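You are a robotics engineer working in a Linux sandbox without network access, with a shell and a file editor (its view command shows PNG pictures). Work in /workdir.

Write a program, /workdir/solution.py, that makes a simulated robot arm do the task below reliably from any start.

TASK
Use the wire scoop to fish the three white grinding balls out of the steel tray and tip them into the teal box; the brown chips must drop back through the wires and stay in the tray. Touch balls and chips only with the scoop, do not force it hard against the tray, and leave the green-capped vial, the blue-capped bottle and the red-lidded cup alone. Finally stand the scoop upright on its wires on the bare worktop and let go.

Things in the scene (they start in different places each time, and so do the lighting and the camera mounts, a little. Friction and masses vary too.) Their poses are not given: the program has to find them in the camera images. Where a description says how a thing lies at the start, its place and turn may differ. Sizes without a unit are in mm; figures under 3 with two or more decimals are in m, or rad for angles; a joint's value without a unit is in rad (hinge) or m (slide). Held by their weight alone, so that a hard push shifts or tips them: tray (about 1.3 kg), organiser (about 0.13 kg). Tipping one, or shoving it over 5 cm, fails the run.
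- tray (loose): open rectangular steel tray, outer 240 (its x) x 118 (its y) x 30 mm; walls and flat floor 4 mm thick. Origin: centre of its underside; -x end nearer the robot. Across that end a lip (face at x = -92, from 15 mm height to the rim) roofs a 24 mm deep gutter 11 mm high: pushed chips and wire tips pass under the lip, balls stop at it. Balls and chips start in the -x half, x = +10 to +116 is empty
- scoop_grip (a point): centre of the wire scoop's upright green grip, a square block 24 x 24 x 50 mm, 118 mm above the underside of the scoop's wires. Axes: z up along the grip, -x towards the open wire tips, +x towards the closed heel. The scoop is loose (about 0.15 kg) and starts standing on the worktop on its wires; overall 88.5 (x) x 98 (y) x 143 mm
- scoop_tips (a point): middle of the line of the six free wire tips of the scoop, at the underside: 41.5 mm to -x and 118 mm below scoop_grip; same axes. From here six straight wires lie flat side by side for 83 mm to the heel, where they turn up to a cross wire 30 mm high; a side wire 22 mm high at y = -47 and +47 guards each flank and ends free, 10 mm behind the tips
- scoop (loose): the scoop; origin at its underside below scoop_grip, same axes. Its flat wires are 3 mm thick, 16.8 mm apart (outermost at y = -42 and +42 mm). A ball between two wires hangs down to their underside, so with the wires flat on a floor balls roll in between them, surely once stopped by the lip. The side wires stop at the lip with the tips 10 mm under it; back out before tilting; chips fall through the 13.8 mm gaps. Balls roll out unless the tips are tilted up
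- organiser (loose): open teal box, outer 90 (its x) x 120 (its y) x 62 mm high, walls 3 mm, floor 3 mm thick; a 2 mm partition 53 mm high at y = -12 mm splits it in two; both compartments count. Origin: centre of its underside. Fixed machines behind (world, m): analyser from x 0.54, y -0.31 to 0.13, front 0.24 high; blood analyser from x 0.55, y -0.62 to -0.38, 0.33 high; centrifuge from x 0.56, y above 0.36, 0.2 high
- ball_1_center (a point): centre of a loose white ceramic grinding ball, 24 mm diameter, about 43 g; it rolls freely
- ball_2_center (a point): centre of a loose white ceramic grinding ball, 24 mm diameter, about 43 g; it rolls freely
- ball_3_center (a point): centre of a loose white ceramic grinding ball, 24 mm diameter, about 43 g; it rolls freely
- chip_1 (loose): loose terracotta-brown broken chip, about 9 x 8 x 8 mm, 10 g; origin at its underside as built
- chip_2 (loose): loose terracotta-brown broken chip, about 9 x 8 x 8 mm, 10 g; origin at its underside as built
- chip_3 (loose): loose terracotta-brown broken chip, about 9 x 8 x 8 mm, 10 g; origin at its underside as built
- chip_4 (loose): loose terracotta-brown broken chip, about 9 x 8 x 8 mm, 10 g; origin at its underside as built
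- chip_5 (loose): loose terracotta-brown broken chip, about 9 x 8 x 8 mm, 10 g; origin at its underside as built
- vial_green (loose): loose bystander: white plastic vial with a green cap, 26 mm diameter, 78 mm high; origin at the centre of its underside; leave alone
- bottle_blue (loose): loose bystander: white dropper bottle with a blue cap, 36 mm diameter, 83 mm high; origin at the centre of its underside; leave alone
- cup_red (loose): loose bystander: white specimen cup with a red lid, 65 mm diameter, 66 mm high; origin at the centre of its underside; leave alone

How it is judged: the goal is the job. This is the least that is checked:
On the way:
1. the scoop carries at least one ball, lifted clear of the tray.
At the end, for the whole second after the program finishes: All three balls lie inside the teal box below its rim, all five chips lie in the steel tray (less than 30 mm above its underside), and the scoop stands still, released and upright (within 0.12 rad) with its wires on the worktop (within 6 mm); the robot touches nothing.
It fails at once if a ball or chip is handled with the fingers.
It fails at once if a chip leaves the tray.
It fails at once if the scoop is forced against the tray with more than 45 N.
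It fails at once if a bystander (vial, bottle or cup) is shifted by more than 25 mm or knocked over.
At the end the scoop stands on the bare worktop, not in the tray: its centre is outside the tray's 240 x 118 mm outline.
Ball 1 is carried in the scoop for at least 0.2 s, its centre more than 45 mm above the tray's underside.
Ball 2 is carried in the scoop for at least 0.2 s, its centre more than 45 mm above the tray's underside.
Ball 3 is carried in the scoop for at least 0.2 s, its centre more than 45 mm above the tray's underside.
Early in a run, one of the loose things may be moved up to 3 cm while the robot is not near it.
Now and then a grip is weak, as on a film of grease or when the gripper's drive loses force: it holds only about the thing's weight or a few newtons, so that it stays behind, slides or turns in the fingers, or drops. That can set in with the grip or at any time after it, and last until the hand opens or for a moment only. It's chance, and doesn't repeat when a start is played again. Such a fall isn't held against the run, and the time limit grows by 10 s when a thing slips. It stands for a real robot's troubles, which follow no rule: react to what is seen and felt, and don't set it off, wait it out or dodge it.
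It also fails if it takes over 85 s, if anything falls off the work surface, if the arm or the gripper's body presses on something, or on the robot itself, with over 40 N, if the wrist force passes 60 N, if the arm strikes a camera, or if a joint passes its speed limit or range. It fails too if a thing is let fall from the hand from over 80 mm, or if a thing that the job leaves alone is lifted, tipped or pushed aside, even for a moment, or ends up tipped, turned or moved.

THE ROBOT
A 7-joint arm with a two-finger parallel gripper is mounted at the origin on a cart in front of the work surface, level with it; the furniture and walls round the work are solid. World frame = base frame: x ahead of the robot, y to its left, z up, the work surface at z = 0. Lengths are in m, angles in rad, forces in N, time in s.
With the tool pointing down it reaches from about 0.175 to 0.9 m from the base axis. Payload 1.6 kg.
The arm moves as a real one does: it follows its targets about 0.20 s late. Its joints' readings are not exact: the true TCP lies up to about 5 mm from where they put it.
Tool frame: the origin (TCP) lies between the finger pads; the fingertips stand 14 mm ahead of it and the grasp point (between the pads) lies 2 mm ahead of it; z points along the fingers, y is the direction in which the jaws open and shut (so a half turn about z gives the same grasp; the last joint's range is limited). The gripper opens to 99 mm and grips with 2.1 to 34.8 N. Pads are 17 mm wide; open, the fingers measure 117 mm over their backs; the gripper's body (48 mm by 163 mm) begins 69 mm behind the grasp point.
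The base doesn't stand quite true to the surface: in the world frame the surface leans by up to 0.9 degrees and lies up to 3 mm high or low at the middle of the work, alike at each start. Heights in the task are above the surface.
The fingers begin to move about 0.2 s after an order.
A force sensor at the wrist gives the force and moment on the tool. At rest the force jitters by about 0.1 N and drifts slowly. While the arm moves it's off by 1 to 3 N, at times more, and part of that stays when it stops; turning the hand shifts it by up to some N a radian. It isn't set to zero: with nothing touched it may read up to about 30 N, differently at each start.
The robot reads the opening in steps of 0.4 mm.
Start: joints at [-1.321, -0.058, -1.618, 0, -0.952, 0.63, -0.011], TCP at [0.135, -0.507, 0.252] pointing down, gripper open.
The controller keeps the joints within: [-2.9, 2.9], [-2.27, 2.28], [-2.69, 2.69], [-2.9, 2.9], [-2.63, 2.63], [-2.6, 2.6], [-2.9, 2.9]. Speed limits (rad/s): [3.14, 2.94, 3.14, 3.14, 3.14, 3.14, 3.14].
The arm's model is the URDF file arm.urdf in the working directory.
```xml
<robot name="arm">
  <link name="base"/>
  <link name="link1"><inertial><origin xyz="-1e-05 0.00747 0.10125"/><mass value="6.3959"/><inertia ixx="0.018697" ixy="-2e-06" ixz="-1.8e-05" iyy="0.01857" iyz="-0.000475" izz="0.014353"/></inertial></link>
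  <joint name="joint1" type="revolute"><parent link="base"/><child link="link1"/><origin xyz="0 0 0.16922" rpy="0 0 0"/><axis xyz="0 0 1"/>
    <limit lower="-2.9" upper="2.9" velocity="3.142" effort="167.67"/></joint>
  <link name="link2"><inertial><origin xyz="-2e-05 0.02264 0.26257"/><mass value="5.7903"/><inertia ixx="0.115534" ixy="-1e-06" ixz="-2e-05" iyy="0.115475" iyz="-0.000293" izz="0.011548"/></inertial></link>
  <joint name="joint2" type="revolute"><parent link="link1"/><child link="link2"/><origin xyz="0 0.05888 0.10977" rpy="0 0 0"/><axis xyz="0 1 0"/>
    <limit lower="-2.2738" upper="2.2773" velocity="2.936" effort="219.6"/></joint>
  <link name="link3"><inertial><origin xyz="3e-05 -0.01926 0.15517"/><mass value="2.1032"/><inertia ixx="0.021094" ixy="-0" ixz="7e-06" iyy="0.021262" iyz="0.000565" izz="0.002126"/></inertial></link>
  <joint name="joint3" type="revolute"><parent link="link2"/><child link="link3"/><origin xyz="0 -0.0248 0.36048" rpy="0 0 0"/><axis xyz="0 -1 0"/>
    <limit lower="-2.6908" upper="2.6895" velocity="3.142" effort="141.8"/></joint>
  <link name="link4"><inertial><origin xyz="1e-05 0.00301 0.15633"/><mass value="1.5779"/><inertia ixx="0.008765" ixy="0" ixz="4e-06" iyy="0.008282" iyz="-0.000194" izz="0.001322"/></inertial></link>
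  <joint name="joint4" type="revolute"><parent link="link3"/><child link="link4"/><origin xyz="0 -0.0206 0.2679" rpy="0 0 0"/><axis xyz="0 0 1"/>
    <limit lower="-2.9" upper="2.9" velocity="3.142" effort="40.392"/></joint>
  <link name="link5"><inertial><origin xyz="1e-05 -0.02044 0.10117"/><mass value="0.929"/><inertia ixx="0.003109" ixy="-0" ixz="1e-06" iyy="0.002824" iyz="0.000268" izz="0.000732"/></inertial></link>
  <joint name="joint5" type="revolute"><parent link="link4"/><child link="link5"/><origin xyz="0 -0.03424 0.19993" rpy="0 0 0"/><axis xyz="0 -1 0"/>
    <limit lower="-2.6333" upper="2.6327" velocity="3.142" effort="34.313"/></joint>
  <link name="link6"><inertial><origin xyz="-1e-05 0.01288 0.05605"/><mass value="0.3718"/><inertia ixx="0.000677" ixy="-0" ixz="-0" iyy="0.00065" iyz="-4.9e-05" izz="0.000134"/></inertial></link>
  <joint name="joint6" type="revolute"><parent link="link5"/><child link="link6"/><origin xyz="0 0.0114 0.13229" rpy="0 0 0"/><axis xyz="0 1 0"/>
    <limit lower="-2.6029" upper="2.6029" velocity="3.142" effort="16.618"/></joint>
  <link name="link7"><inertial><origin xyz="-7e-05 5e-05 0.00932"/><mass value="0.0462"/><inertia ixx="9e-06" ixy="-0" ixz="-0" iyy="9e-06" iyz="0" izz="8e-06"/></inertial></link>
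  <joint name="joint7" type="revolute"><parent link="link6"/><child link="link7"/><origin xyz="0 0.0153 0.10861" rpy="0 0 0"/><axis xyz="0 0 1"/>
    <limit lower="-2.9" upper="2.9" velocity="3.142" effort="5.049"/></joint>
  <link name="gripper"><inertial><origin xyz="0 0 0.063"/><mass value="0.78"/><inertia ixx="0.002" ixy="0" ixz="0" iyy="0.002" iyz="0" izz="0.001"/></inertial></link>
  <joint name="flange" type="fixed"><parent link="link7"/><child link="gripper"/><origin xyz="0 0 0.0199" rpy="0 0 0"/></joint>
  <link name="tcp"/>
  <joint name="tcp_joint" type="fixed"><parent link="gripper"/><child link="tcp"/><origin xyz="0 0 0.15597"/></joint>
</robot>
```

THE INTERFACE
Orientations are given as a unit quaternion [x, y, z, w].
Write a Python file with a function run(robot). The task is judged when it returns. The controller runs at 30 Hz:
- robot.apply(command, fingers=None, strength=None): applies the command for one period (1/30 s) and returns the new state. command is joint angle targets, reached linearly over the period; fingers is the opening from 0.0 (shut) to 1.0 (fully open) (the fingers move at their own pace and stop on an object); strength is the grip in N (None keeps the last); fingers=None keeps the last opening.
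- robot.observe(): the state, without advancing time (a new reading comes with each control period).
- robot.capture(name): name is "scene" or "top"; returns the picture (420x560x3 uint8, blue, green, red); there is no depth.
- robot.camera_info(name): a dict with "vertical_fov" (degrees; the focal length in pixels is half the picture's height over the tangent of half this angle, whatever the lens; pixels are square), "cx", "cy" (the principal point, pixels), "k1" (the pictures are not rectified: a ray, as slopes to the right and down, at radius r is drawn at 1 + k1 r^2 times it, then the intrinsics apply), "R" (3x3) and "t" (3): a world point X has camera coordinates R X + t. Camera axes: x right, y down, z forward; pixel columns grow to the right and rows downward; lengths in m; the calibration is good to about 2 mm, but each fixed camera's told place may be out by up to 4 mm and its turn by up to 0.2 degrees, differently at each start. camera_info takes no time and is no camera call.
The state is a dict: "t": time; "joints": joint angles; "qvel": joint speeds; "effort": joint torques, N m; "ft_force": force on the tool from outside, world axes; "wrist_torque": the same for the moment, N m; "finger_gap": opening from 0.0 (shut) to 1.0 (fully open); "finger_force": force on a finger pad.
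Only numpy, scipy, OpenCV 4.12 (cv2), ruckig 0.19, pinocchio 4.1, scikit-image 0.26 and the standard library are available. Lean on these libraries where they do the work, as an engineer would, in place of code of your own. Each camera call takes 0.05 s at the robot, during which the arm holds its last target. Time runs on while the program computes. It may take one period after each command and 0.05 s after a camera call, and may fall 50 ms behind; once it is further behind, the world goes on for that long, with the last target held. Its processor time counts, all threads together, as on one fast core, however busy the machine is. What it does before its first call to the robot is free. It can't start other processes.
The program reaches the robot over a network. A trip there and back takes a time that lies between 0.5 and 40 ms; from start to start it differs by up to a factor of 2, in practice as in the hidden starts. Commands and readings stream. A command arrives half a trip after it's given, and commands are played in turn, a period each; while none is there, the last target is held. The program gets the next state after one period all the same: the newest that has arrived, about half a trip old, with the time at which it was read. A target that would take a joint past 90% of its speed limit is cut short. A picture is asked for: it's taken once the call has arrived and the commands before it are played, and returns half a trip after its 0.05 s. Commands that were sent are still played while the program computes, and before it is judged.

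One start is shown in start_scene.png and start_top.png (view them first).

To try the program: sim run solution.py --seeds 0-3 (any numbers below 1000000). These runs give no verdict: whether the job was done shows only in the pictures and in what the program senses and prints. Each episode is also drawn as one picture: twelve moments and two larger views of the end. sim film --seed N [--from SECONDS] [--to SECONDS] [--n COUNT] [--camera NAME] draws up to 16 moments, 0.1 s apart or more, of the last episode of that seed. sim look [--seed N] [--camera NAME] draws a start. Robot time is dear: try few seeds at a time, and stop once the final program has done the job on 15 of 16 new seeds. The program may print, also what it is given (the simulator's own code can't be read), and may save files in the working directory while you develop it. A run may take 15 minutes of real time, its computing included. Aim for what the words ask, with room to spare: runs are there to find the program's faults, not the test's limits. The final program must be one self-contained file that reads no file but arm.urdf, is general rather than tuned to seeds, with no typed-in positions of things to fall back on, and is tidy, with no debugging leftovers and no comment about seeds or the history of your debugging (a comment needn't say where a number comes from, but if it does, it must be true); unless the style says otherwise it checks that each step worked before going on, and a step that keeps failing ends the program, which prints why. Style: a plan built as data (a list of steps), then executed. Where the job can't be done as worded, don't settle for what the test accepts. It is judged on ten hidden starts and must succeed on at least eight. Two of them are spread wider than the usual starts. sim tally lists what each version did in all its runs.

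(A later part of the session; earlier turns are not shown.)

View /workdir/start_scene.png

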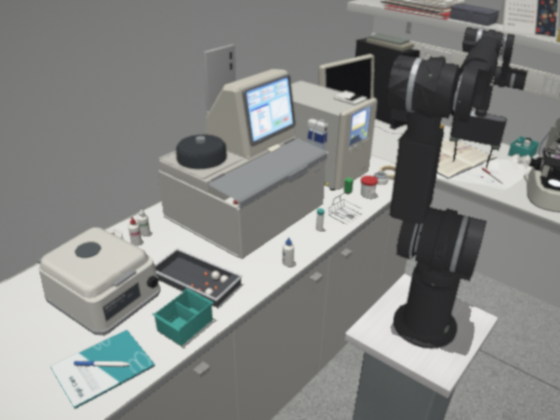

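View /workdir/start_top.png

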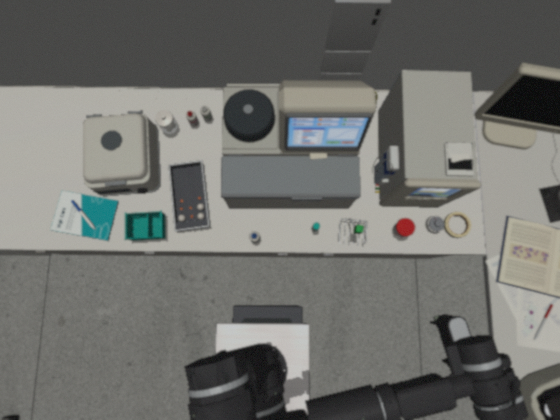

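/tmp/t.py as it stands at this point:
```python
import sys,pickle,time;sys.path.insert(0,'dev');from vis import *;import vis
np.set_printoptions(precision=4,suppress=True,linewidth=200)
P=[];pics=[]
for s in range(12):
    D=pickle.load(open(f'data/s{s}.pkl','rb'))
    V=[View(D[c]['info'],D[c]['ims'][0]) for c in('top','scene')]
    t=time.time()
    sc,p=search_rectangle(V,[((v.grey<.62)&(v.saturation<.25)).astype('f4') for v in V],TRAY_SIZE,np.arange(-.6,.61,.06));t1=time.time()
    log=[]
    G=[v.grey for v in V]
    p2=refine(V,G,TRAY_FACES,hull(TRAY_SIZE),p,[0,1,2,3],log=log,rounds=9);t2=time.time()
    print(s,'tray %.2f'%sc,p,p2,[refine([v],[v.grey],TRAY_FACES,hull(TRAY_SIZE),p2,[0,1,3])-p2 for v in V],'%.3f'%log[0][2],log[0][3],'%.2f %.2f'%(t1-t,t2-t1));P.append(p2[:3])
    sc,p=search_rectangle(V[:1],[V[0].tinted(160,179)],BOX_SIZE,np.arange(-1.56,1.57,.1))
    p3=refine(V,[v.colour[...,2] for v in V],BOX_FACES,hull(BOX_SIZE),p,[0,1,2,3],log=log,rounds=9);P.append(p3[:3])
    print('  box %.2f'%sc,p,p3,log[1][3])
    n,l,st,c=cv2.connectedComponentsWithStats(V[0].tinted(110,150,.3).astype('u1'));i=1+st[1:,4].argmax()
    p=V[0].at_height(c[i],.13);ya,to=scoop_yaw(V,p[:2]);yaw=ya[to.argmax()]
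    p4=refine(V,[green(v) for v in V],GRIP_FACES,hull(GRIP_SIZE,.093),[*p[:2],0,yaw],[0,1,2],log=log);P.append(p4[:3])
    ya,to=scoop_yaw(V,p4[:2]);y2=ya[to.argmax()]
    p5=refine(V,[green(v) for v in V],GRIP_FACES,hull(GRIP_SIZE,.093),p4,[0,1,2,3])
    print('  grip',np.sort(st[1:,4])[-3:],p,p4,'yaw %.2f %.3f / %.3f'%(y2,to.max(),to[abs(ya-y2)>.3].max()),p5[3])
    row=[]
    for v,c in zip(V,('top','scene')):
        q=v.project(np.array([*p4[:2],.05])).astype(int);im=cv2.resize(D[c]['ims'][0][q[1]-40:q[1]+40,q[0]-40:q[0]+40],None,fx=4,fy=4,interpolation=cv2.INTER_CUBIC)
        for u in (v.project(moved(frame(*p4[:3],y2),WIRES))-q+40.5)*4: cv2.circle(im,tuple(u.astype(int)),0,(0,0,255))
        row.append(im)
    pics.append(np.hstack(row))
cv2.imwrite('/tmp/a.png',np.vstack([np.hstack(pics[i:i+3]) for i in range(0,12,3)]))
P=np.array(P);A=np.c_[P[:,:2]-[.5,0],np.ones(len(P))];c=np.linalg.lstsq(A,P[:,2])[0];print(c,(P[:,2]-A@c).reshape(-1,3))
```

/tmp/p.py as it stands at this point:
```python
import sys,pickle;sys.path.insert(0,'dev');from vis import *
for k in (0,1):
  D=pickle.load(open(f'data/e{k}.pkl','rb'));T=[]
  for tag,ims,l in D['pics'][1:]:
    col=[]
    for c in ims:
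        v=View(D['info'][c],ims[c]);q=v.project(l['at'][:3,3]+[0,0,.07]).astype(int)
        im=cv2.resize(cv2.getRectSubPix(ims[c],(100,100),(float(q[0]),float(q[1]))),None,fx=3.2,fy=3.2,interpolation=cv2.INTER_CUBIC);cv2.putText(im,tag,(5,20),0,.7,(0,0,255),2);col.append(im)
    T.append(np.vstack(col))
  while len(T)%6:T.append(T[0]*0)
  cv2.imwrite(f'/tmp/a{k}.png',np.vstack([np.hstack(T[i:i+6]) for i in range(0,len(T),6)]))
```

```bash
cd /workdir; cat > solution.py <<'E'
"""Fish three grinding balls out of a tray with a wire scoop and tip them into a box.

The cameras find the things to within about a centimetre; the wrist sensor then finds the tray's
wall, floor and lip.  The job is the list PLAN at the end of this file, which run() executes.

A pose is [x, y, z, yaw, pitch, roll].  The arm is steered by the pose of the scoop that it holds
(or would hold): the origin is under the grip, and a positive pitch raises the wire tips.
"""
from collections import Counter, deque
from dataclasses import dataclass
from typing import Callable

import cv2
import numpy as np
import pinocchio as pin
import ruckig
from scipy.spatial import cKDTree
from skimage.feature import peak_local_max

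cv2.setNumThreads(1)

PERIOD = 1 / 30
TIME_LIMIT = 85.0

# The things.
BALLS = 3
BALL_RADIUS = 0.012
TRAY_SIZE, TRAY_WALL, LIP_X = (0.240, 0.118, 0.030), 0.004, -0.092
BOX_SIZE, BOX_WALL = (0.090, 0.120, 0.062), 0.003
GRIP_SIZE, GRIP_Z = (0.024, 0.024, 0.050), 0.118
SCOOP_HALF = (0.047, 0.049)
WIRE_HALF_LENGTH, WIRE_HALF_SPAN = 0.0415, 0.0435
TIPS, HEEL = (-WIRE_HALF_LENGTH, 0, 0), (WIRE_HALF_LENGTH, 0, 0)

# The fixed surroundings.
FRONT_STRIP = ((0.41, 0.53), (-0.5, 0.5))   # worktop in front of the machines: x and y ranges
WORK_AREA = ((0.30, 0.95), (-0.7, 0.7))
ANALYSER_SIDE, CENTRIFUGE_SIDE = 0.13, 0.36
LANE_X = 0.45                               # along this line the hand clears all the machines
CARRY_Z = 0.115                             # the scoop's underside clears the bystanders

# The hand.
HOLD_Z = 0.124                              # TCP above the scoop's underside
STROKE, GRIP_FORCE, OPEN = 0.099, 34.8, 0.75
BODY_HALF_WIDTH = 0.0815
WRIST_TURN_LIMIT = 2.65

# Places of the scoop in the tray's frame, and its tilts.
ENTRY_X = 0.056
LIP_STOP_X = LIP_X - 0.010 + WIRE_HALF_LENGTH
WALL_GAP = TRAY_SIZE[1] / 2 - TRAY_WALL - WIRE_HALF_SPAN
PROBE_Z = 0.018                             # flat wires below the rim, side wires above it
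CARRY_TILT, POUR_TILT = 0.25, -0.22


class Failed(Exception):
    """A step did not do what it should."""


class Slipped(Failed):
    """The scoop is no longer held as it was gripped."""


class Hopeless(Failed):
    """Trying again would not help."""


# ------------------------------------------------------------------------------------ geometry

def frame(x=0.0, y=0.0, z=0.0, yaw=0.0, pitch=0.0, roll=0.0):
    T = np.eye(4)
    T[:3, :3], T[:3, 3] = pin.rpy.rpyToMatrix(roll, pitch, yaw), (x, y, z)
    return T


def moved(T, points):
    return np.asarray(points) @ T[:3, :3].T + T[:3, 3]


def pose_at(place, yaw, pitch=0.0, roll=0.0, part=(0, 0, 0)):
    """The scoop's pose that brings its point `part` to `place`."""
    origin = np.asarray(place) - moved(frame(0, 0, 0, yaw, pitch, roll), part)
    return np.array([*origin, yaw, pitch, roll])


def wrapped(angle):
    return (angle + np.pi) % (2 * np.pi) - np.pi


def grid(xs, ys, z, step):
    x, y = np.meshgrid(np.arange(*xs, step), np.arange(*ys, step), indexing="ij")
    return np.stack([x, y, np.full_like(x, z)], -1)


def outline(half_x, half_y, z):
    return np.array([[half_x, -half_y, z], [half_x, half_y, z],
                     [-half_x, half_y, z], [-half_x, -half_y, z]])


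def band(first, second):
    """The four faces that join two outlines."""
    return [np.array([first[i - 1], first[i], second[i], second[i - 1]]) for i in range(4)]


def cuboid(centre, size):
    low, high = (outline(size[0] / 2, size[1] / 2, s * size[2] / 2) + centre for s in (-1, 1))
    return band(low, high) + [high]


def open_box(size, wall, insert):
    """Faces of an open box and the ground round it, in the order in which they are drawn."""
    hx, hy, height = size[0] / 2, size[1] / 2, size[2]
    foot, top = outline(hx, hy, 0), outline(hx, hy, height)
    floor, mouth = outline(hx - wall, hy - wall, wall), outline(hx - wall, hy - wall, height)
    ground = band(outline(hx + 0.1, hy + 0.1, 0), foot)
    return ground + [floor] + band(mouth, floor) + insert + band(foot, top) + band(top, mouth)


def scoop_wires():
    """Points along the flat wires, the heel and the side wires."""
    lines = [([0.045, -0.047, 0.030], [0.045, 0.047, 0.030])]
    lines += [([-0.0315, y, 0.022], [0.045, y, 0.022]) for y in (-0.047, 0.047)]
    for y in np.linspace(-0.042, 0.042, 6):
        lines += [([-0.0415, y, 0.0015], [0.0415, y, 0.0015]),
                  ([0.0435, y, 0.004], [0.045, y, 0.030])]
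    return np.vstack([np.linspace(a, b, int(np.linalg.norm(np.subtract(a, b)) / 0.004) + 1)
                      for a, b in lines])


# -------------------------------------------------------------------------------------- vision

class View:
    """One picture, with its colours given relative to the white worktop."""

    def __init__(self, info, picture):
        self.from_world = np.eye(4)
        self.from_world[:3, :3], self.from_world[:3, 3] = info["R"], info["t"]
        self.eye = np.linalg.inv(self.from_world)[:3, 3]
        self.focal = picture.shape[0] / 2 / np.tan(np.radians(info["vertical_fov"]) / 2)
        self.centre, self.k1 = np.array([info["cx"], info["cy"]]), info["k1"]
        picture = picture.astype("f4")
        worktop = self.sample(picture, grid(*FRONT_STRIP, 0, 0.01)).reshape(-1, 3)
        colour = picture / np.percentile(worktop, 70, axis=0).astype("f4")
        self.blue, self.green, self.red = cv2.split(colour)
        self.hue, self.saturation, self.value = cv2.split(cv2.cvtColor(colour, cv2.COLOR_BGR2HSV))
        self.grey = (self.blue + self.green + self.red) / 3

    def project(self, points):
        seen = moved(self.from_world, points)
        slope = seen[..., :2] / seen[..., 2:]
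        stretch = 1 + self.k1 * (slope ** 2).sum(-1, keepdims=True)
        return slope * stretch * self.focal + self.centre

    def sample(self, image, points):
        """The image's values at a two-dimensional array of world points."""
        return cv2.remap(image.astype("f4"), self.project(points).astype("f4"), None,
                         cv2.INTER_LINEAR)

    def silhouette(self, points):
        mask = np.zeros(self.grey.shape, "u1")
        cv2.fillConvexPoly(mask, cv2.convexHull(np.round(self.project(points)).astype("i4")), 1)
        return mask

    def tinted(self, low_hue, high_hue, saturation=0.25):
        return ((self.hue >= low_hue) & (self.hue <= high_hue)
                & (self.saturation > saturation) & (self.value > 0.1))

    def greenness(self):
        return 3 * np.clip(self.green - np.maximum(self.blue, self.red), 0, 1)


@dataclass
class Thing:
    name: str
    size: tuple
    foot: float         # height of its underside above its origin
    faces: list
    mask: Callable      # view -> the pixels that have its colour
    image: Callable     # view -> the channel in which its faces are matched

    def corners(self):
        hx, hy, height = self.size[0] / 2, self.size[1] / 2, self.size[2]
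        return np.vstack([outline(hx, hy, self.foot), outline(hx, hy, self.foot + height)])


TRAY = Thing("tray", TRAY_SIZE, 0.0,
             open_box(TRAY_SIZE, TRAY_WALL, cuboid([-0.104, 0, 0.0225], [0.024, 0.110, 0.015])),
             lambda view: (view.grey < 0.62) & (view.saturation < 0.25), lambda view: view.grey)
BOX = Thing("box", BOX_SIZE, 0.0,
            open_box(BOX_SIZE, BOX_WALL, cuboid([0, -0.012, 0.028], [0.084, 0.002, 0.050])),
            lambda view: view.tinted(160, 179), lambda view: view.red)
GRIP = Thing("scoop", GRIP_SIZE, GRIP_Z - GRIP_SIZE[2] / 2, cuboid([0, 0, GRIP_Z], GRIP_SIZE),
             lambda view: view.tinted(110, 152), View.greenness)
WIRES = scoop_wires()


class Sketch:
    """Draws a thing as the camera would see it, for comparison with the picture."""
    FINE = 4

    def __init__(self, view, thing, pose):
        self.view, self.faces = view, np.array(thing.faces)
        area = cv2.dilate(view.silhouette(moved(frame(*pose), thing.corners())), np.ones((7, 7)))
        x, y, width, height = cv2.boundingRect(cv2.dilate(area, np.ones((7, 7))))
        self.corner, self.size = np.array([x, y]), np.array([width, height])
        self.area = area[y:y + height, x:x + width] > 0
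        self.seen = thing.image(view)[area > 0]
        self.weights = np.ones(len(self.seen))
        self.shades = np.zeros(256, "f4")

    def labels(self, pose):
        faces = moved(frame(*pose), self.faces)
        normals = np.cross(faces[:, 1] - faces[:, 0], faces[:, 2] - faces[:, 1])
        pixels = (self.view.project(faces) - self.corner + 0.5) * self.FINE - 0.5
        labels = np.zeros(self.size[::-1] * self.FINE, "u1")
        for i in np.flatnonzero((normals * (self.view.eye - faces[:, 0])).sum(1) > 0):
            cv2.fillConvexPoly(labels, np.round(pixels[i] * 16).astype("i4"), int(i) + 1, shift=4)
        return labels

    def blurred(self, fine):
        coarse = cv2.resize(fine, tuple(self.size), interpolation=cv2.INTER_AREA)
        return cv2.GaussianBlur(coarse, (0, 0), 1.0)[self.area]

    def drawn(self, pose):
        return self.blurred(cv2.LUT(self.labels(pose), self.shades))

    def improvement(self, pose, nudges):
        """One robust Gauss-Newton step, in units of the nudges; each face has a free shade."""
        labels = self.labels(pose)
        used = np.flatnonzero(np.bincount(labels.ravel()))
        cover = np.stack([self.blurred((labels == i).astype("f4")) for i in used], 1)

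        def solve(columns, values):
            weighted = columns.T * self.weights
            return np.linalg.solve(weighted @ columns + 0.01 * np.eye(columns.shape[1]),
                                   weighted @ values)

        self.shades[used] = solve(cover, self.seen)
        error = self.seen - cover @ self.shades[used]
        self.weights = 1 / (1 + (error / 0.08) ** 2)
        slopes = np.stack([(self.drawn(pose + n) - self.drawn(pose - n)) / 2 for n in nudges], 1)
        return solve(np.hstack([slopes, cover]), error)[:len(nudges)]


def refine(view, thing, pose, free):
    """Adjust the entries `free` of [x, y, z, yaw] until the sketch matches the picture."""
    nudges = np.diag([0.0015, 0.0015, 0.0015, 0.015])[free]
    for attempt in range(10):
        if attempt % 3 == 0:
            sketch = Sketch(view, thing, pose)
        step = np.clip(sketch.improvement(pose, nudges), -2.5, 2.5)
        pose = pose + step @ nudges
        if np.abs(step).max() < 0.1:
            break
    return pose


def find_container(view, thing, near=None):
    """[x, y, z, yaw] of the tray or the box: anywhere, or within a few cm of `near`."""
    step, ring = 0.004, 0.014
    half = np.array(thing.size[:2]) / 2
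    if near is None:
        area, yaws, lean = WORK_AREA, np.arange(-1.2, 1.21, 0.08), np.zeros(3)
    else:
        area, yaws = [(c - 0.25, c + 0.25) for c in near[:2]], near[3] + np.arange(-5, 6) * 0.06
        lean = (view.eye - near[:3]) * [1, 1, 0] * thing.size[2] / view.eye[2]
    cells = grid(*area, thing.size[2], step)
    allowed = True if near is None else np.linalg.norm(cells[..., :2] - near[:2], axis=-1) < 0.05
    seen = view.sample(thing.mask(view), cells)
    reach = np.ceil((np.linalg.norm(half) + np.linalg.norm(lean) + ring) / step) * step
    patch = grid((-reach, reach + step / 2), (-reach, reach + step / 2), 0, step)
    best, pose = 0.35, None
    for yaw in yaws:
        outside = np.min([(np.abs(moved(frame(yaw=-yaw), patch - s * lean)[..., :2]) - half).max(-1)
                          for s in (0, 0.5, 1)], 0)
        inside, around = outside < 0, (outside >= 0) & (outside < ring)
        kernel = inside / inside.sum() - around / around.sum()
        score = cv2.filter2D(seen, -1, kernel.astype("f4")) * allowed
        if score.max() > best:
            best, pose = score.max(), np.array([*cells.reshape(-1, 3)[score.argmax(), :2], 0, yaw])
    if pose is None:
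        raise Failed(f"the {thing.name} is not to be seen")
    return refine(view, thing, pose, [0, 1, 3])


def find_grip(view, yaw, z=0.0):
    """[x, y, z, yaw] of a scoop that stands at height z, from its green grip."""
    cells = grid(*WORK_AREA, z + GRIP_Z, 0.003)
    count, labels = cv2.connectedComponents((view.sample(GRIP.mask(view), cells) > 0.5).astype("u1"))
    sizes = np.bincount(labels.ravel())[1:]
    if count < 2 or sizes.max() < 30:
        raise Failed("the scoop's grip is not to be seen")
    x, y, _ = cells[labels == 1 + sizes.argmax()].mean(0)
    return refine(view, GRIP, np.array([x, y, z, yaw]), [0, 1])


def find_scoop_yaw(views, places, expected):
    """The turn about the grip that lays the most model wires on thin lines in the pictures."""
    yaws = expected + np.arange(-np.pi, np.pi, 0.03)
    shifts = grid((-0.003, 0.004), (-0.003, 0.004), 0, 0.003).reshape(-1, 3)
    score = 0
    for view, place in zip(views, places):
        wires = np.array([moved(frame(*place[:3], yaw), WIRES) for yaw in yaws])
        on_dark = np.median(view.sample(view.grey, wires)) < 0.55
        lines = cv2.morphologyEx(view.grey, cv2.MORPH_TOPHAT if on_dark else cv2.MORPH_BLACKHAT,
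                                 np.ones((5, 5), "u1")).clip(0, 0.2)
        lines -= 0.7 * cv2.GaussianBlur(lines, (0, 0), 2.5)
        score += np.max([view.sample(lines, wires + shift).mean(1) for shift in shifts], 0)
    return wrapped(yaws[np.argmax(score * (1 + 0.3 * np.cos(yaws - expected)))])


def nearest_to_rays(views, points, z=None):
    """The point closest to the rays from the cameras through `points`, at height z if given."""
    matrix, target = np.zeros((3, 3)), np.zeros(3)
    for view, point in zip(views, points):
        ray = (point - view.eye) / np.linalg.norm(point - view.eye)
        across = np.eye(3) - np.outer(ray, ray)
        matrix, target = matrix + across, target + across @ point
    if z is None:
        return np.linalg.solve(matrix, target)
    return np.append(np.linalg.solve(matrix[:2, :2], target[:2] - matrix[:2, 2] * z), z)


def find_balls(view, thing, pose, wall):
    """Centres, in its own frame, of the balls that show through a container's mouth."""
    hx, hy, height = thing.size[0] / 2 - wall, thing.size[1] / 2 - wall, thing.size[2]
    T, step = frame(*pose), 0.002
    blobs = cv2.morphologyEx(thing.image(view), cv2.MORPH_OPEN, np.ones((3, 3), "u1"))
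    blobs *= view.silhouette(moved(T, outline(hx, hy, height)))
    blobs = cv2.morphologyEx(blobs, cv2.MORPH_TOPHAT, np.ones((15, 15), "u1"))
    cells = grid((-hx, hx), (-hy, hy), wall + BALL_RADIUS, step)
    heat = cv2.GaussianBlur(view.sample(blobs, moved(T, cells)), (0, 0), 0.004 / step)
    peaks = peak_local_max(heat, min_distance=8, threshold_abs=0.15, exclude_border=False, p_norm=2)
    return [cells[tuple(peak)] for peak in peaks]


def grip_sag(view, T):
    """How far the green grip's lower end hangs below where it would with the scoop at T."""
    centre, axis = moved(T, [0, 0, GRIP_Z]), T[:3, 2]
    ray = (centre - view.eye) / np.linalg.norm(centre - view.eye)
    across = np.cross(ray, axis) / np.linalg.norm(np.cross(ray, axis))
    cells = grid((-0.09, 0.03), (-0.035, 0.035), 0, 0.001)
    rows = view.sample(view.greenness() * GRIP.mask(view),
                       centre + cells[..., :1] * axis + cells[..., 1:2] * across).max(1)
    if rows.max() < 0.1:
        return None
    normal = np.cross(across, ray)
    expected = ((moved(T, GRIP.corners()) - centre) @ normal / (axis @ normal)).min()
    return expected - cells[np.argmax(rows > rows.max() / 2), 0, 0]


def chip_in_scoop(view, T):
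    basket = np.vstack([outline(*SCOOP_HALF, 0), outline(*SCOOP_HALF, 0.015)])
    brown = view.tinted(5, 35, 0.2) & (view.red - view.blue > 0.09)
    return (brown & (view.silhouette(moved(T, basket)) > 0)).sum() >= 3


def coloured_things(view):
    """Points (x, y) on the caps of the bystanders and on other coloured things."""
    cells = grid(*WORK_AREA, 0.07, 0.004)
    coloured = (view.saturation > 0.35) & (view.value > 0.25) & ~GRIP.mask(view)
    return cells[view.sample(coloured, cells) > 0.6][:, :2]


# -------------------------------------------------------------------------------------- motion

@dataclass
class Pace:
    speed: float
    acceleration: float
    tilt_rate: float = 0.7


BRISK, CAREFUL = Pace(0.55, 1.4), Pace(0.40, 0.6)
SWEEP, SLOW, FEEL = Pace(0.06, 0.3, 0.4), Pace(0.03, 0.3), Pace(0.010, 0.2)


def straight_path(change, pace):
    """Offsets, a period apart, of a jerk-limited straight move by `change`."""
    request, path = ruckig.InputParameter(6), ruckig.Trajectory(6)
    request.target_position = list(change)
    request.max_velocity = [pace.speed] * 3 + [1.8] + [pace.tilt_rate] * 2
    limits = [pace.acceleration] * 3 + [4.0] + [3 * pace.tilt_rate] * 2
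    request.max_acceleration, request.max_jerk = limits, [6 * limit for limit in limits]
    request.synchronization = ruckig.Synchronization.Phase
    ruckig.Ruckig(6).calculate(request, path)
    times = np.minimum(np.arange(1, path.duration / PERIOD + 1.001) * PERIOD, path.duration)
    return np.array([path.at_time(t)[0] for t in times])


class Arm:
    HOLD = frame(z=HOLD_Z, pitch=np.pi)     # the TCP in the scoop's frame
    COLLISION_FORCE = 18.0

    def __init__(self, robot):
        self.model = pin.buildModelFromUrdf("arm.urdf")
        self.data, self.tcp = self.model.createData(), self.model.getFrameId("tcp")
        self.robot, self.state = robot, robot.observe()
        self.joints = np.array(self.state["joints"])
        self.wrist_bend = self.joints[5]
        start = self.actual()
        self.pose = np.array([*start[:3, 3], np.arctan2(start[1, 0], start[0, 0]), 0, 0])
        self.readings = deque(maxlen=5)
        self.wait(PERIOD)
        self.zero = self.readings[-1]

    def tool(self, joints):
        pin.framesForwardKinematics(self.model, self.data, np.asarray(joints))
        return self.data.oMf[self.tcp].homogeneous.copy()

    def actual(self):
        """The scoop's frame according to the joint readings."""
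        return self.tool(self.state["joints"]) @ np.linalg.inv(self.HOLD)

    def gap(self):
        return self.state["finger_gap"] * STROKE

    def solve(self, target):
        """Joints for a TCP frame near the last; the spare freedom keeps the wrist's bend."""
        joints, drift = self.joints, np.zeros(7)
        drift[5] = 0.02 * (self.wrist_bend - joints[5])
        for _ in range(4):
            now = self.tool(joints)
            error = np.r_[target[:3, 3] - now[:3, 3], pin.log3(target[:3, :3] @ now[:3, :3].T)]
            J = pin.computeFrameJacobian(self.model, self.data, joints, self.tcp,
                                         pin.LOCAL_WORLD_ALIGNED)
            joints = joints + drift + np.linalg.lstsq(J, error - J @ drift, rcond=1e-3)[0]
            drift = np.zeros(7)
        if np.any(np.abs(joints) > self.model.upperPositionLimit - 0.02):
            raise Hopeless("the move needs more than a joint's range")
        return joints

    def command(self, pose, **hand):
        self.joints, self.pose = self.solve(frame(*pose) @ self.HOLD), np.array(pose)
        self.state = self.robot.apply(self.joints, **hand)
        wrench = np.array([self.state["ft_force"], self.state["wrist_torque"]])
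        self.readings.append(wrench @ self.actual()[:3, :3])

    def wait(self, seconds, **hand):
        for _ in range(round(seconds / PERIOD)):
            self.command(self.pose, **hand)

    def tare(self):
        self.wait(0.4)
        self.zero = np.mean(self.readings, 0)

    def force(self, samples=3):
        """Force on the scoop since the last tare, in the scoop's axes."""
        return np.median(list(self.readings)[-samples:], 0)[0] - self.zero[0]

    def push(self, samples=1):
        """Sideways force (x, y) on the wires, from the moment, which is much the less noisy."""
        moment = np.median(list(self.readings)[-samples:], 0)[1] - self.zero[1]
        return np.array([-moment[1], moment[0]]) / (HOLD_Z + 0.156)

    def move(self, *goals, pace=CAREFUL, until=None, blend=0.3):
        """Go through the goals with rounded corners.  True if `until` ended the move early."""
        legs = [straight_path(goal - start, pace) for start, goal in zip((self.pose, *goals), goals)]
        poses = self.pose + legs[0]
        for leg in legs[1:]:
            shared = min(round(blend / PERIOD), len(poses) // 2, len(leg) // 2)
            poses = np.vstack([poses, np.tile(poses[-1], (len(leg) - shared, 1))])
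            poses[-len(leg):] += leg
        if until:
            poses = np.vstack([poses, np.tile(poses[-1], (6, 1))])     # the arm follows late
        before = np.mean(self.readings, 0)[0] - self.zero[0]
        for pose in poses:
            self.command(pose)
            collided = np.linalg.norm(self.force() - before) > self.COLLISION_FORCE
            if collided or (until and until()):
                self.command([*self.actual()[:3, 3], *pose[3:]])
                if collided:
                    raise Hopeless("the arm ran into something")
                return True
        return False

    def shift(self, offset, **options):
        return self.move(self.pose + [*offset, 0, 0, 0], **options)


# --------------------------------------------------------------------------------------- steps

class Job:
    """What is known about the scene, and the steps that act on it."""

    def __init__(self, robot):
        self.robot, self.arm = robot, Arm(robot)
        self.where = {}             # name -> [x, y, z, yaw]
        self.scene_error = {}       # name -> what to add to a place found in the scene camera alone
        self.home = None            # where the scoop was first picked up
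        self.spot = None            # where it will be put down
        self.sag = 0.0              # grip_sag() just after gripping
        self.floor_z = self.centre_y = self.lip_x = None    # found by touch, in the tray's frame
        self.entry = np.array([ENTRY_X, 0.0])
        self.boxed = 0
        self.holding = self.loaded = self.delivered = False

    # Helpers.

    def look(self, camera):
        return View(self.robot.camera_info(camera), self.robot.capture(camera))

    def remember(self, thing, views, found, z):
        """Combine what the top and the scene camera found, for a thing standing at height z."""
        up = np.array([0, 0, thing.foot + thing.size[2] / 2])
        place = nearest_to_rays(views, [pose[:3] + up for pose in found], z + up[2]) - up
        self.where[thing.name] = np.append(place, np.mean([pose[3] for pose in found]))
        self.scene_error[thing.name] = (self.where[thing.name] - found[1]) * [1, 1, 0, 1]

    def update(self, thing, view):
        """Find the tray or the box again in the scene camera; returns how far it has moved."""
        old, error = self.where[thing.name], self.scene_error[thing.name]
        self.where[thing.name] = find_container(view, thing, old - error) + error
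        return np.linalg.norm(self.where[thing.name][:2] - old[:2])

    def in_tray(self, x, y, z, pitch=0.0, roll=0.0, part=(0, 0, 0)):
        tray = self.where["tray"]
        return pose_at(moved(frame(*tray), [x, y, z]), tray[3], pitch, roll, part)

    def tray_coordinates(self, pose):
        return moved(np.linalg.inv(frame(*self.where["tray"])), pose[:3])

    def over_tray(self, pose):
        return np.all(np.abs(self.tray_coordinates(pose)[:2]) < np.array(TRAY_SIZE[:2]) / 2)

    def travel(self, goal, pace=CAREFUL, height=CARRY_Z):
        """Go up, out to the lane in front of the machines, along it, and in to the goal."""
        route = [self.arm.pose.copy()]
        route[0][2] = height = max(height, self.arm.pose[2])
        above = np.array([*goal[:2], height, *goal[3:]])
        if abs(goal[1] - route[0][1]) > 0.04 or abs(goal[3] - route[0][3]) > 0.5:
            route += [np.array([min(end[0], LANE_X), *end[1:]]) for end in (route[0], above)]
        route += [above, goal]
        starts = [self.arm.pose] + route
        self.arm.move(*[end for start, end in zip(starts, route[:-1])
                        if np.abs(end - start).max() > 1e-4], goal, pace=pace)

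    def check_fingers(self):
        if self.arm.gap() < GRIP_SIZE[1] - 0.004:
            self.holding = False
            raise Slipped("the scoop is not between the fingers")
        if self.arm.gap() > GRIP_SIZE[1] + 0.002 or self.arm.state["finger_force"] < GRIP_FORCE / 2:
            raise Slipped("the fingers are not pressing squarely and firmly on the grip")

    def check_hold(self):
        """Make sure that the scoop has not slid in the fingers; returns the picture used."""
        self.arm.wait(0.25)
        self.check_fingers()
        view = self.look("scene")
        sag = grip_sag(view, self.arm.actual())
        if sag is not None and abs(sag - self.sag) > 0.009:
            raise Slipped(f"the scoop has slid {1000 * (sag - self.sag):.0f} mm in the fingers")
        return view

    def touch_down(self, lowest, pace=FEEL, force=2.0):
        """Lower the scoop until it rests on something; False if it has not by `lowest`."""
        self.arm.tare()
        return self.arm.shift([0, 0, lowest - self.arm.pose[2]], pace=pace,
                              until=lambda: self.arm.force()[2] > force)

    def let_go(self):
        self.arm.wait(0.6, fingers=OPEN)
        self.holding = False
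        if self.arm.gap() < 0.05:
            raise Failed("the fingers did not open")
        self.arm.shift([0, 0, 0.09], pace=BRISK)

    # Getting hold of the scoop.

    def survey(self):
        views = [self.look("top"), self.look("scene")]
        for thing in (TRAY, BOX):
            from_top = find_container(views[0], thing)
            from_top = find_container(views[0], thing, from_top)
            self.remember(thing, views, [from_top, find_container(views[1], thing, from_top)], 0.0)

    def set_down(self):
        """Stand a badly held scoop on a level place; one with balls in it goes into the tray."""
        arm = self.arm
        view = self.look("scene")
        sag = grip_sag(view, arm.actual())
        drop = 0.0 if sag is None else max(sag - self.sag, 0.0)
        if self.loaded or self.over_tray(arm.pose):
            x, y = self.entry[0], self.centre_y or self.entry[1]
            if self.over_tray(arm.pose) and arm.pose[2] < TRAY_SIZE[2] + drop:
                x = max(self.tray_coordinates(arm.pose)[0], LIP_STOP_X + 0.025)
            else:
                self.travel(self.in_tray(x, y, 0.045 + drop, max(arm.pose[4], 0)),
                            height=CARRY_Z + drop)
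            arm.move(self.in_tray(x, y, min(arm.pose[2], 0.04 + drop)), pace=SWEEP)
        else:
            spot = self.home if self.spot is None else self.spot
            self.travel(pose_at([*spot[:2], 0.02 + drop], spot[3]), height=CARRY_Z + drop)
        self.touch_down(-0.006, SLOW, 2.5)
        self.let_go()
        self.loaded = False

    def find_scoop(self):
        arm, expected = self.arm, 0.0
        if self.home is not None:
            expected = arm.pose[3]
            arm.wait(PERIOD, fingers=OPEN)
            aside = [0.33, max(arm.pose[1] - 0.4, -0.55), 0.16]
            self.travel(pose_at(aside, 0.0), BRISK, height=0.16)
            arm.wait(0.25)
        views = [self.look("top"), self.look("scene")]
        found = [find_grip(view, expected) for view in views]
        place = nearest_to_rays(views, [pose[:3] + [0, 0, GRIP_Z] for pose in found])
        z = place[2] - GRIP_Z
        if z < -0.025:
            raise Hopeless("the scoop has fallen over")
        if abs(z) < 0.012:
            z = TRAY_WALL if self.over_tray(place) else 0.0
        found = [find_grip(view, expected, z) for view in views]
        yaw = find_scoop_yaw(views, found, expected)
        self.remember(GRIP, views, [refine(view, GRIP, np.append(pose[:3], yaw), [0, 1])
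                                    for view, pose in zip(views, found)], z)

    def reach_scoop(self):
        """Hover over the scoop, and follow it if it has been moved meanwhile."""
        arm, scoop = self.arm, self.where["scoop"]
        bearing = np.arctan2(scoop[1], scoop[0])
        scoop[3] = bearing + wrapped(scoop[3] - bearing)
        arm.wait(PERIOD, fingers=OPEN)
        self.travel(pose_at(scoop[:3] + [0, 0, 0.09], scoop[3]), BRISK)
        arm.wait(0.2)
        view = self.look("scene")
        seen = find_grip(view, scoop[3], scoop[2])
        change = (seen + self.scene_error["scoop"] - scoop)[:2]
        if np.linalg.norm(change) > 0.05:
            raise Failed("the scoop is no longer where it was")
        if np.linalg.norm(change) > 0.004:
            scoop[:2] += change
            scoop[3] += np.clip(wrapped(find_scoop_yaw([view], [seen], scoop[3]) - scoop[3]),
                                -0.25, 0.25)
            arm.move(pose_at(scoop[:3] + [0, 0, 0.07], scoop[3]), pace=BRISK)

    def grip_scoop(self):
        arm, scoop = self.arm, self.where["scoop"]
        if self.home is None:
            self.home = scoop.copy()
        arm.move(pose_at(scoop[:3], scoop[3]))
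        arm.wait(0.1)
        arm.wait(0.7, fingers=0.0, strength=GRIP_FORCE)
        if abs(arm.gap() - GRIP_SIZE[1]) > 0.002:
            gap = arm.gap()
            self.let_go()
            raise Failed(f"the fingers closed to {1000 * gap:.0f} mm, not on the grip's flats")
        self.holding = True
        self.sag = grip_sag(self.look("scene"), arm.actual()) or 0.0

    def lift_scoop(self):
        scoop = self.where["scoop"]
        self.arm.shift([0, 0, 0.06])
        self.check_hold()
        if scoop[2] > 0.012:
            raise Slipped("the scoop was not standing level when it was gripped")

    # Fishing.

    def reach_tray(self):
        arm = self.arm
        self.travel(self.in_tray(*self.entry, 0.07, CARRY_TILT * self.loaded))
        if self.update(TRAY, self.check_hold()) > 0.002:
            self.centre_y = None
        arm.move(self.in_tray(*self.entry, 0.07, arm.pose[4]))

    def room_for_hand(self):
        """The least gap between the hand's body and the analyser's side during a sweep."""
        nearest = min(self.in_tray(x, 0, 0)[1] for x in (ENTRY_X, LIP_STOP_X))
        return nearest - BODY_HALF_WIDTH - ANALYSER_SIDE

    def make_room(self):
        """Lean the hand away from the analyser and draw the tray along by its far wall."""
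        arm, pull = self.arm, min(0.012 - self.room_for_hand(), 0.03)

        def edge_at(y, z):
            return self.in_tray(0.025, y, z, roll=-0.2, part=(0, WIRE_HALF_SPAN, 0))

        arm.move(edge_at(WIRE_HALF_SPAN - 0.004, 0.045))
        arm.move(edge_at(WIRE_HALF_SPAN - 0.004, 0.021), pace=SWEEP)
        arm.tare()
        if arm.move(edge_at(WIRE_HALF_SPAN + WALL_GAP + 0.012, 0.021), pace=FEEL,
                    until=lambda: arm.push()[1] < -0.35):
            arm.move(edge_at(self.tray_coordinates(moved(frame(*arm.pose), [0, WIRE_HALF_SPAN, 0]))[1]
                             + pull, 0.021), pace=SLOW)
            arm.wait(0.4)
        arm.shift([0, -0.005, 0], pace=SLOW)
        arm.shift([0, 0, 0.06])
        self.update(TRAY, self.check_hold())
        self.centre_y = None
        if self.room_for_hand() < 0.002:
            raise Failed("the tray is still too near the analyser")
        arm.move(self.in_tray(*self.entry, 0.07))

    def dip_in(self):
        """Lower the flat wires below the rim, in the tray's empty half."""
        arm = self.arm
        y = self.entry[1] if self.centre_y is None else self.centre_y
        arm.move(self.in_tray(self.entry[0], y, 0.040, 0.04 * self.loaded))
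        if self.touch_down(PROBE_Z, SLOW, 3.0):
            away = arm.push(2) * [0.5, 1]
            self.entry += 0.007 * away / np.linalg.norm(away)
            self.centre_y = None
            arm.shift([0, 0, 0.03])
            raise Failed("the scoop met something on its way into the tray")

    def feel_wall(self):
        """Touch a side wall with the outermost wire, and so find the tray's centre line."""
        arm = self.arm
        side = 1 if arm.pose[1] < (ANALYSER_SIDE + CENTRIFUGE_SIDE) / 2 else -1
        arm.tare()
        touched = arm.move(self.in_tray(self.entry[0], self.entry[1] + side * 2.2 * WALL_GAP,
                                        PROBE_Z, arm.pose[4]),
                           pace=FEEL, until=lambda: -side * arm.push()[1] > 0.3)
        if not touched:
            raise Slipped("the tray's wall was not felt")
        self.centre_y = self.tray_coordinates(arm.pose)[1] - side * WALL_GAP

    def feel_floor(self):
        arm = self.arm
        arm.move(self.in_tray(self.entry[0], self.centre_y, 0.015), pace=SWEEP)
        if not self.touch_down(TRAY_WALL - 0.011):
            raise Slipped("the tray's floor was not felt")
        self.floor_z = arm.pose[2] + 0.0008
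        arm.move(self.in_tray(self.entry[0], self.centre_y, self.floor_z), pace=SWEEP)

    def sweep(self):
        """Slide the wires along the floor until the side wires meet the lip."""
        arm = self.arm
        arm.tare()
        for sidestep in (0.0, 0.003, -0.003):
            y = self.centre_y + sidestep
            jammed = arm.move(self.in_tray(LIP_STOP_X + 0.012, y, self.floor_z), pace=SWEEP,
                              until=lambda: arm.push(4)[0] > 1.8)
            if not jammed and not arm.move(self.in_tray(LIP_STOP_X - 0.016, y, self.floor_z),
                                           pace=FEEL, until=lambda: arm.push(2)[0] > 1.4):
                raise Slipped("the lip was not felt")
            self.lip_x = self.tray_coordinates(arm.pose)[0] + 0.001
            if self.lip_x < LIP_STOP_X + 0.014:
                return
            arm.move(self.in_tray(min(self.lip_x + 0.02, self.entry[0]), self.centre_y,
                                  self.floor_z), pace=SWEEP)
        raise Slipped("the scoop keeps sticking short of the lip")

    def tilt_and_sift(self):
        """Let the balls roll to the heel, back out from under the lip, and tilt the tips up."""
        arm, y = self.arm, self.tray_coordinates(self.arm.pose)[1]

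        def heel_at(back, up, tilt):
            return self.in_tray(self.lip_x + WIRE_HALF_LENGTH + back, y, self.floor_z + up, tilt,
                                part=HEEL)

        self.loaded = True
        arm.move(heel_at(0.002, 0.0005, 0.05), pace=SWEEP)
        arm.wait(0.5)
        arm.move(heel_at(0.016, 0.0005, 0.06), pace=SLOW)
        arm.move(heel_at(0.028, 0.012, CARRY_TILT), pace=SWEEP)
        self.shake()

    def shake(self):
        """Jiggle the scoop low over the tray so that chips drop through the wires."""
        start = self.arm.pose
        for phase in np.linspace(0, 1, 30):
            swing = np.sin(np.pi * phase) * np.sin(2 * np.pi * 3.5 * phase)
            self.arm.command(start + [0.005 * swing, 0, 0, 0, 0, 0])

    def inspect_catch(self):
        arm = self.arm
        low = arm.pose
        for _ in range(3):
            arm.move(self.in_tray(-0.02, self.centre_y, 0.05, CARRY_TILT),
                     self.in_tray(0.01, self.centre_y, 0.10, CARRY_TILT))
            view = self.check_hold()
            if not chip_in_scoop(view, arm.actual()):
                break
            arm.move(self.in_tray(-0.02, self.centre_y, 0.05, CARRY_TILT), low)
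            self.shake()
        else:
            raise Hopeless("a chip is stuck in the scoop")
        self.update(BOX, view)
        if self.update(TRAY, view) > 0.002:
            self.centre_y = None
        left = find_balls(view, TRAY, self.where["tray"] - self.scene_error["tray"], TRAY_WALL)
        if left:
            raise Failed(f"{len(left)} of the balls stayed in the tray")

    # Delivering.

    def at_box(self, z, tilt):
        """Tips over the box, pointing away from the robot so that the heel clears the machines."""
        box = self.where["box"]
        bearing = np.arctan2(box[1], box[0])
        yaw = bearing + np.clip(wrapped(box[3] + np.pi - bearing), -WRIST_TURN_LIMIT, WRIST_TURN_LIMIT)
        return pose_at(moved(frame(*box), [-0.011, 0, z]), yaw, tilt, part=TIPS)

    def reach_box(self):
        self.travel(self.at_box(CARRY_Z + 0.02, CARRY_TILT), height=CARRY_Z + 0.01)
        self.arm.move(self.at_box(0.10, 0.15))
        self.check_hold()

    def pour(self):
        arm = self.arm
        arm.tare()
        extra = 0.0
        if arm.move(self.at_box(0.079, 0.12), pace=SLOW, until=lambda: arm.force()[2] > 3.0):
            extra = arm.pose[2] - self.at_box(0.079, arm.pose[4])[2] + 0.004
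        arm.move(self.at_box(0.073 + extra, -0.05), pace=Pace(0.06, 0.3, 0.3))
        arm.move(self.at_box(0.070 + extra, POUR_TILT), pace=Pace(0.06, 0.3, 0.15))
        arm.wait(0.5)
        arm.move(self.at_box(CARRY_Z + 0.01, 0.12))
        self.check_fingers()

    def choose_spot(self):
        """Where the scoop came from, moved along the worktop if something now stands near."""
        rim = np.vstack([np.linspace(a, b, 30) for a, b in zip(
            TRAY.corners()[:4], np.roll(TRAY.corners()[:4], 1, 0))])
        others = cKDTree(np.vstack([coloured_things(self.look("top")),
                                    moved(frame(*self.where["tray"]), rim)[:, :2]]))
        footprint = grid(*[(-half, half + 0.005) for half in SCOOP_HALF], 0, 0.0094).reshape(-1, 3)

        def merit(spot):
            room = others.query(moved(frame(*spot), footprint)[:, :2])[0].min()
            return min(room, 0.03) - 0.05 * abs(spot[1] - self.home[1])

        self.spot = max((self.home + [0, y, 0, 0] for y in np.arange(-0.08, 0.081, 0.005)), key=merit)

    def count_balls(self):
        """From over the parking spot, where the arm hides neither the box nor the tray."""
        self.travel(pose_at([min(self.spot[0], LANE_X), self.spot[1], CARRY_Z], self.spot[3], 0.1))
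        self.arm.wait(0.25)
        view = self.look("top")
        before = self.boxed
        self.boxed, left = (
            len(find_balls(view, thing, find_container(view, thing, self.where[thing.name]), wall))
            for thing, wall in ((BOX, BOX_WALL), (TRAY, TRAY_WALL)))
        if self.boxed <= before and not left:
            raise Slipped("no ball came out of the scoop")
        self.loaded = False
        if left and self.boxed < BALLS:
            raise Failed(f"{left} of the balls are still in the tray")
        self.delivered = True

    # Putting the scoop away.

    def park(self):
        arm = self.arm
        self.check_fingers()
        self.travel(pose_at([*self.spot[:2], 0.04], self.spot[3]), height=CARRY_Z)
        self.check_hold()
        arm.shift([0, 0, -0.026])
        if not self.touch_down(-0.012):
            raise Slipped("the worktop was not felt")
        self.let_go()

    def check_parked(self):
        self.arm.wait(0.3)
        seen = find_grip(self.look("scene"), self.spot[3])
        if np.linalg.norm(seen[:2] - self.spot[:2]) > 0.03:
            raise Slipped("the scoop is not standing upright on its spot")


# ---------------------------------------------------------------------------------------- plan

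@dataclass
class Step:
    name: str
    action: Callable
    retry_from: str = ""                    # where to go on after a failure; by default itself
    needed: Callable = lambda job: True
    tries: int = 3


def fishing(job):
    return not job.delivered


AFTER_SLIP = "set a slipping scoop down"
PLAN = [
    Step("find the tray and the box", Job.survey),
    Step(AFTER_SLIP, Job.set_down, needed=lambda job: job.holding),
    Step("find the scoop", Job.find_scoop),
    Step("reach for the scoop", Job.reach_scoop, "find the scoop"),
    Step("grip the scoop", Job.grip_scoop, "find the scoop"),
    Step("lift the scoop", Job.lift_scoop),
    Step("carry it to the tray", Job.reach_tray, needed=fishing),
    Step("draw the tray away from the analyser", Job.make_room,
         needed=lambda job: fishing(job) and job.room_for_hand() < 0.002, tries=2),
    Step("dip into the tray", Job.dip_in, needed=fishing),
    Step("feel for the wall", Job.feel_wall,
         needed=lambda job: fishing(job) and job.centre_y is None),
    Step("feel for the floor", Job.feel_floor, needed=fishing),
    Step("sweep to the lip", Job.sweep, needed=fishing),
    Step("tilt and sift", Job.tilt_and_sift, needed=fishing),
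    Step("inspect the catch", Job.inspect_catch, "dip into the tray", fishing),
    Step("carry the balls to the box", Job.reach_box, needed=fishing),
    Step("tip them in", Job.pour, needed=fishing),
    Step("choose a spot for the scoop", Job.choose_spot, needed=fishing),
    Step("count the balls", Job.count_balls, "carry it to the tray", fishing),
    Step("stand the scoop on the worktop", Job.park),
    Step("check that it stands", Job.check_parked),
]


def run(robot):
    job, failures = Job(robot), Counter()
    names = [step.name for step in PLAN]
    index = 0
    while index < len(PLAN):
        step = PLAN[index]
        index += 1
        if not step.needed(job):
            continue
        try:
            step.action(job)
        except Failed as failure:
            failures[step.name] += 1
            print(f"{job.arm.state['t']:.1f} s, {step.name}: {failure}")
            if isinstance(failure, Hopeless) or failures[step.name] >= step.tries:
                print(f"Stopped: could not {step.name}.")
                return
            slipped = isinstance(failure, Slipped)
            index = names.index(AFTER_SLIP if slipped else step.retry_from or step.name)
    print(f"Finished after {job.arm.state['t']:.1f} s with {job.boxed} balls seen in the box.")
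E
cat > dev/trace_tail.py <<'E'

import pickle,time
_L=[];_P=[];_tag=[''];_J=[];_N=[]
_cmd=Arm.command
def _command(s,pose,**k):
    _fault(s,k)
    _cmd(s,pose,**k);_L.append(dict(s.state,tag=_tag[0],cmd=s.pose.copy(),at=s.actual()))
Arm.command=_command
def _look(s,c):
    im=s.robot.capture(c);_P.append((_tag[0],c,im,s.arm.actual(),s.arm.state['t'],{k:v.copy() for k,v in s.where.items()},dict(s.scene_error)));return View(s.robot.camera_info(c),im)
Job.look=_look
_gs=grip_sag
def grip_sag(v,T):
    r=_gs(v,T);_N.append('sag=%s'%(r if r is None else round(r*1e3)));return r
def _wrap(st):
    f=st.action
    def g(job):
        _tag[0]=f.__name__;_J[:]=[job];_N.append('| %s@%.1f'%(f.__name__,job.arm.state['t']));f(job)
        for n,a in(('feel_wall','centre_y'),('feel_floor','floor_z'),('sweep','lip_x')):
            if n==f.__name__:_N.append('%s=%.1f'%(a,getattr(job,a)*1e3))
    st.action=g
for _s in PLAN:_wrap(_s)
def _fault(s,k):pass
_run=run
def run(robot):
    try:_run(robot)
    finally:
        n='data/tr_%d.pkl'%(time.time_ns()//1000%10**9);pickle.dump(dict(log=_L,pics=_P,info={c:robot.camera_info(c) for c in('top','scene')}),open(n,'wb'))
        print(n,' '.join(_N));print({k:np.round(v,3).tolist() for k,v in _J[0].where.items()},'minforce',min([l['finger_force'] for l in _L if l['tag'] not in('survey','find_scoop','reach_scoop','grip_scoop','park','check_parked')]or[0]))
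E
cat > /tmp/t.py <<'E'
import sys,pickle,time;sys.path.insert(0,'.');from solution import *
np.set_printoptions(precision=4,suppress=True,linewidth=200)
class R:
    def __init__(s,D):s.D=D
    def observe(s):return s.D['state']
    def apply(s,q,**k):return dict(s.D['state'],joints=q)
    def capture(s,c):return s.D[c]['ims'][0]
    def camera_info(s,c):return s.D[c]['info']
for s in range(12):
    D=pickle.load(open(f'data/s{s}.pkl','rb'));j=Job(R(D));t=time.time();j.survey();j.find_scoop();t=time.time()-t
    print(s,*j.where.values(),*[e[[0,1,3]]*1e3 for e in j.scene_error.values()],'%.2f'%t,j.room_for_hand().round(3))
    v=j.look('scene');w=j.look('top');print('   ',len(find_balls(v,TRAY,j.where['tray']-j.scene_error['tray'],TRAY_WALL)),len(find_balls(w,TRAY,find_container(w,TRAY,j.where['tray']),TRAY_WALL)),len(find_balls(w,BOX,find_container(w,BOX,j.where['box']),BOX_WALL)),end=' ')
    j.home=j.where['scoop'];j.choose_spot();print(j.spot-j.home)
for k in(0,1):
  D=pickle.load(open(f'data/e{k}.pkl','rb'))
  print([(tag,round(1e3*(grip_sag(View(D['info']['scene'],ims['scene']),l['at'])or 9)),int(chip_in_scoop(View(D['info']['scene'],ims['scene']),l['at']))) for tag,ims,l in D['pics'][3:-1]])
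E
python3 /tmp/t.py
```

```text
0 [ 0.5569  0.2382  0.     -0.0004] [ 0.4771  0.4425  0.     -0.053 ] [ 0.4453 -0.2627  0.     -0.1116] [ 5.6195 -1.2591  4.3108] [4.4986 2.1889 2.0213] [ 6.9033 -1.7863  0.    ] 0.64 0.027
    6 6 0 [0. 0. 0. 0.]
1 [0.5388 0.2428 0.     0.1685] [ 0.462  -0.3445  0.      0.1203] [ 0.4845  0.4003  0.     -0.2616] [-2.9267  1.4208  4.2594] [ -2.1393  -1.2684 -18.77  ] [-2.7451 -0.2023  0.    ] 0.57 0.021
    6 6 3 [0. 0. 0. 0.]
2 [0.5618 0.2452 0.     0.0124] [ 0.5139  0.4475  0.     -0.0064] [ 0.46   -0.4066  0.     -0.2016] [ 4.3683 -4.0882  2.4095] [3.6228 0.0174 2.6226] [ 4.6464 -4.9362  0.    ] 0.57 0.033
    6 7 0 [0.    0.005 0.    0.   ]
3 [0.5817 0.248  0.     0.1026] [0.471  0.4149 0.     0.0989] [ 0.4604 -0.2779  0.     -0.0216] [-3.9997  0.1412  6.2924] [-3.7548  0.2229 -1.6879] [-4.9724  4.8834  0.    ] 0.54 0.03
    5 10 0 [0. 0. 0. 0.]
4 [0.5636 0.2619 0.     0.0133] [ 0.4629 -0.2819  0.     -0.0089] [ 0.4773  0.4507  0.     -0.0816] [-3.5711  0.7289  2.1272] [-6.417   4.8377 -6.4627] [-2.0228 -1.9743  0.    ] 0.54 0.05
    5 7 0 [ 0.    -0.015  0.     0.   ]
5 [0.6681 0.2237 0.     0.0491] [ 0.4804 -0.3816  0.     -0.0505] [ 0.4723  0.46    0.     -0.3216] [-5.5781  0.3899  2.3705] [-6.8669  3.7316 -3.8676] [-3.1799 -1.9617  0.    ] 0.55 0.009
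    7 6 0 [ 0.    -0.025  0.     0.   ]
6 [0.6558 0.2589 0.     0.0671] [ 0.4731 -0.3504  0.      0.124 ] [ 0.4609  0.468   0.     -0.3216] [-5.73    1.6906  4.7315] [ -3.1708   2.1883 -12.3463] [-3.8661 -1.1305  0.    ] 0.53 0.043
    6 7 2 [ 0.   -0.03  0.    0.  ]
7 [0.6089 0.2703 0.     0.0396] [ 0.4731 -0.2794  0.      0.0782] [0.5093 0.4258 0.     0.2184] [ 2.3502 -0.9064  2.7956] [ 3.3417 -3.0057 -2.8685] [ 2.7246 -1.5204  0.    ] 0.55 0.056
    6 6 0 [0. 0. 0. 0.]
8 [0.6461 0.2607 0.     0.1387] [ 0.463  -0.2966  0.     -0.033 ] [ 0.4853  0.3916  0.     -0.3216] [-6.749   2.2385  5.2484] [-7.4831  7.017  -8.1242] [-6.544   0.9604  0.    ] 0.54 0.041
    5 12 0 [0.    0.005 0.    0.   ]
9 [0.6553 0.2392 0.     0.1351] [0.4991 0.4373 0.     0.076 ] [ 0.467  -0.315   0.      0.2184] [ 2.8853 -0.6176  4.0042] [3.5426 0.1047 0.1505] [ 4.7991 -1.9964  0.    ] 0.52 0.02
    7 10 0 [0. 0. 0. 0.]
10 [0.6299 0.254  0.     0.0209] [ 0.4787  0.4136  0.     -0.0167] [ 0.4622 -0.3635  0.     -0.0516] [-1.8113  2.1753  4.54  ] [-1.9548  3.5905  1.0816] [-1.0368  3.1737  0.    ] 0.54 0.041
    5 4 0 [0. 0. 0. 0.]
11 [0.5327 0.2718 0.     0.0012] [ 0.4796  0.4294  0.     -0.0095] [ 0.4459 -0.264   0.     -0.1116] [-1.6837 -0.9505 -0.0973] [-2.9541  2.6421 -3.2315] [-3.9954  5.9792  0.    ] 0.53 0.06
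    8 9 0 [0. 0. 0. 0.]
[('grip', -29, 0), ('lift', -6, 0), ('carry', -14, 0), ('carry', -14, 0), ('in', -17, 0), ('floor', -17, 0), ('sweep', -17, 1), ('lip', -19, 1), ('tilt', -16, 1), ('tilt', -7, 1), ('raise', -7, 0), ('raise', -6, 0), ('carry2', -2, 0), ('pour', 1, 0), ('pour', -1, 0)]
[('grip', -6, 0), ('lift', -3, 0), ('carry', -4, 1), ('carry', -5, 0), ('in', -7, 0), ('floor', -5, 0), ('sweep', -4, 1), ('lip', -5, 1), ('tilt', -5, 0), ('tilt', -6, 1), ('raise', -6, 0), ('raise', -3, 0), ('carry2', -3, 1), ('pour', -3, 0), ('pour', -3, 0)]
```

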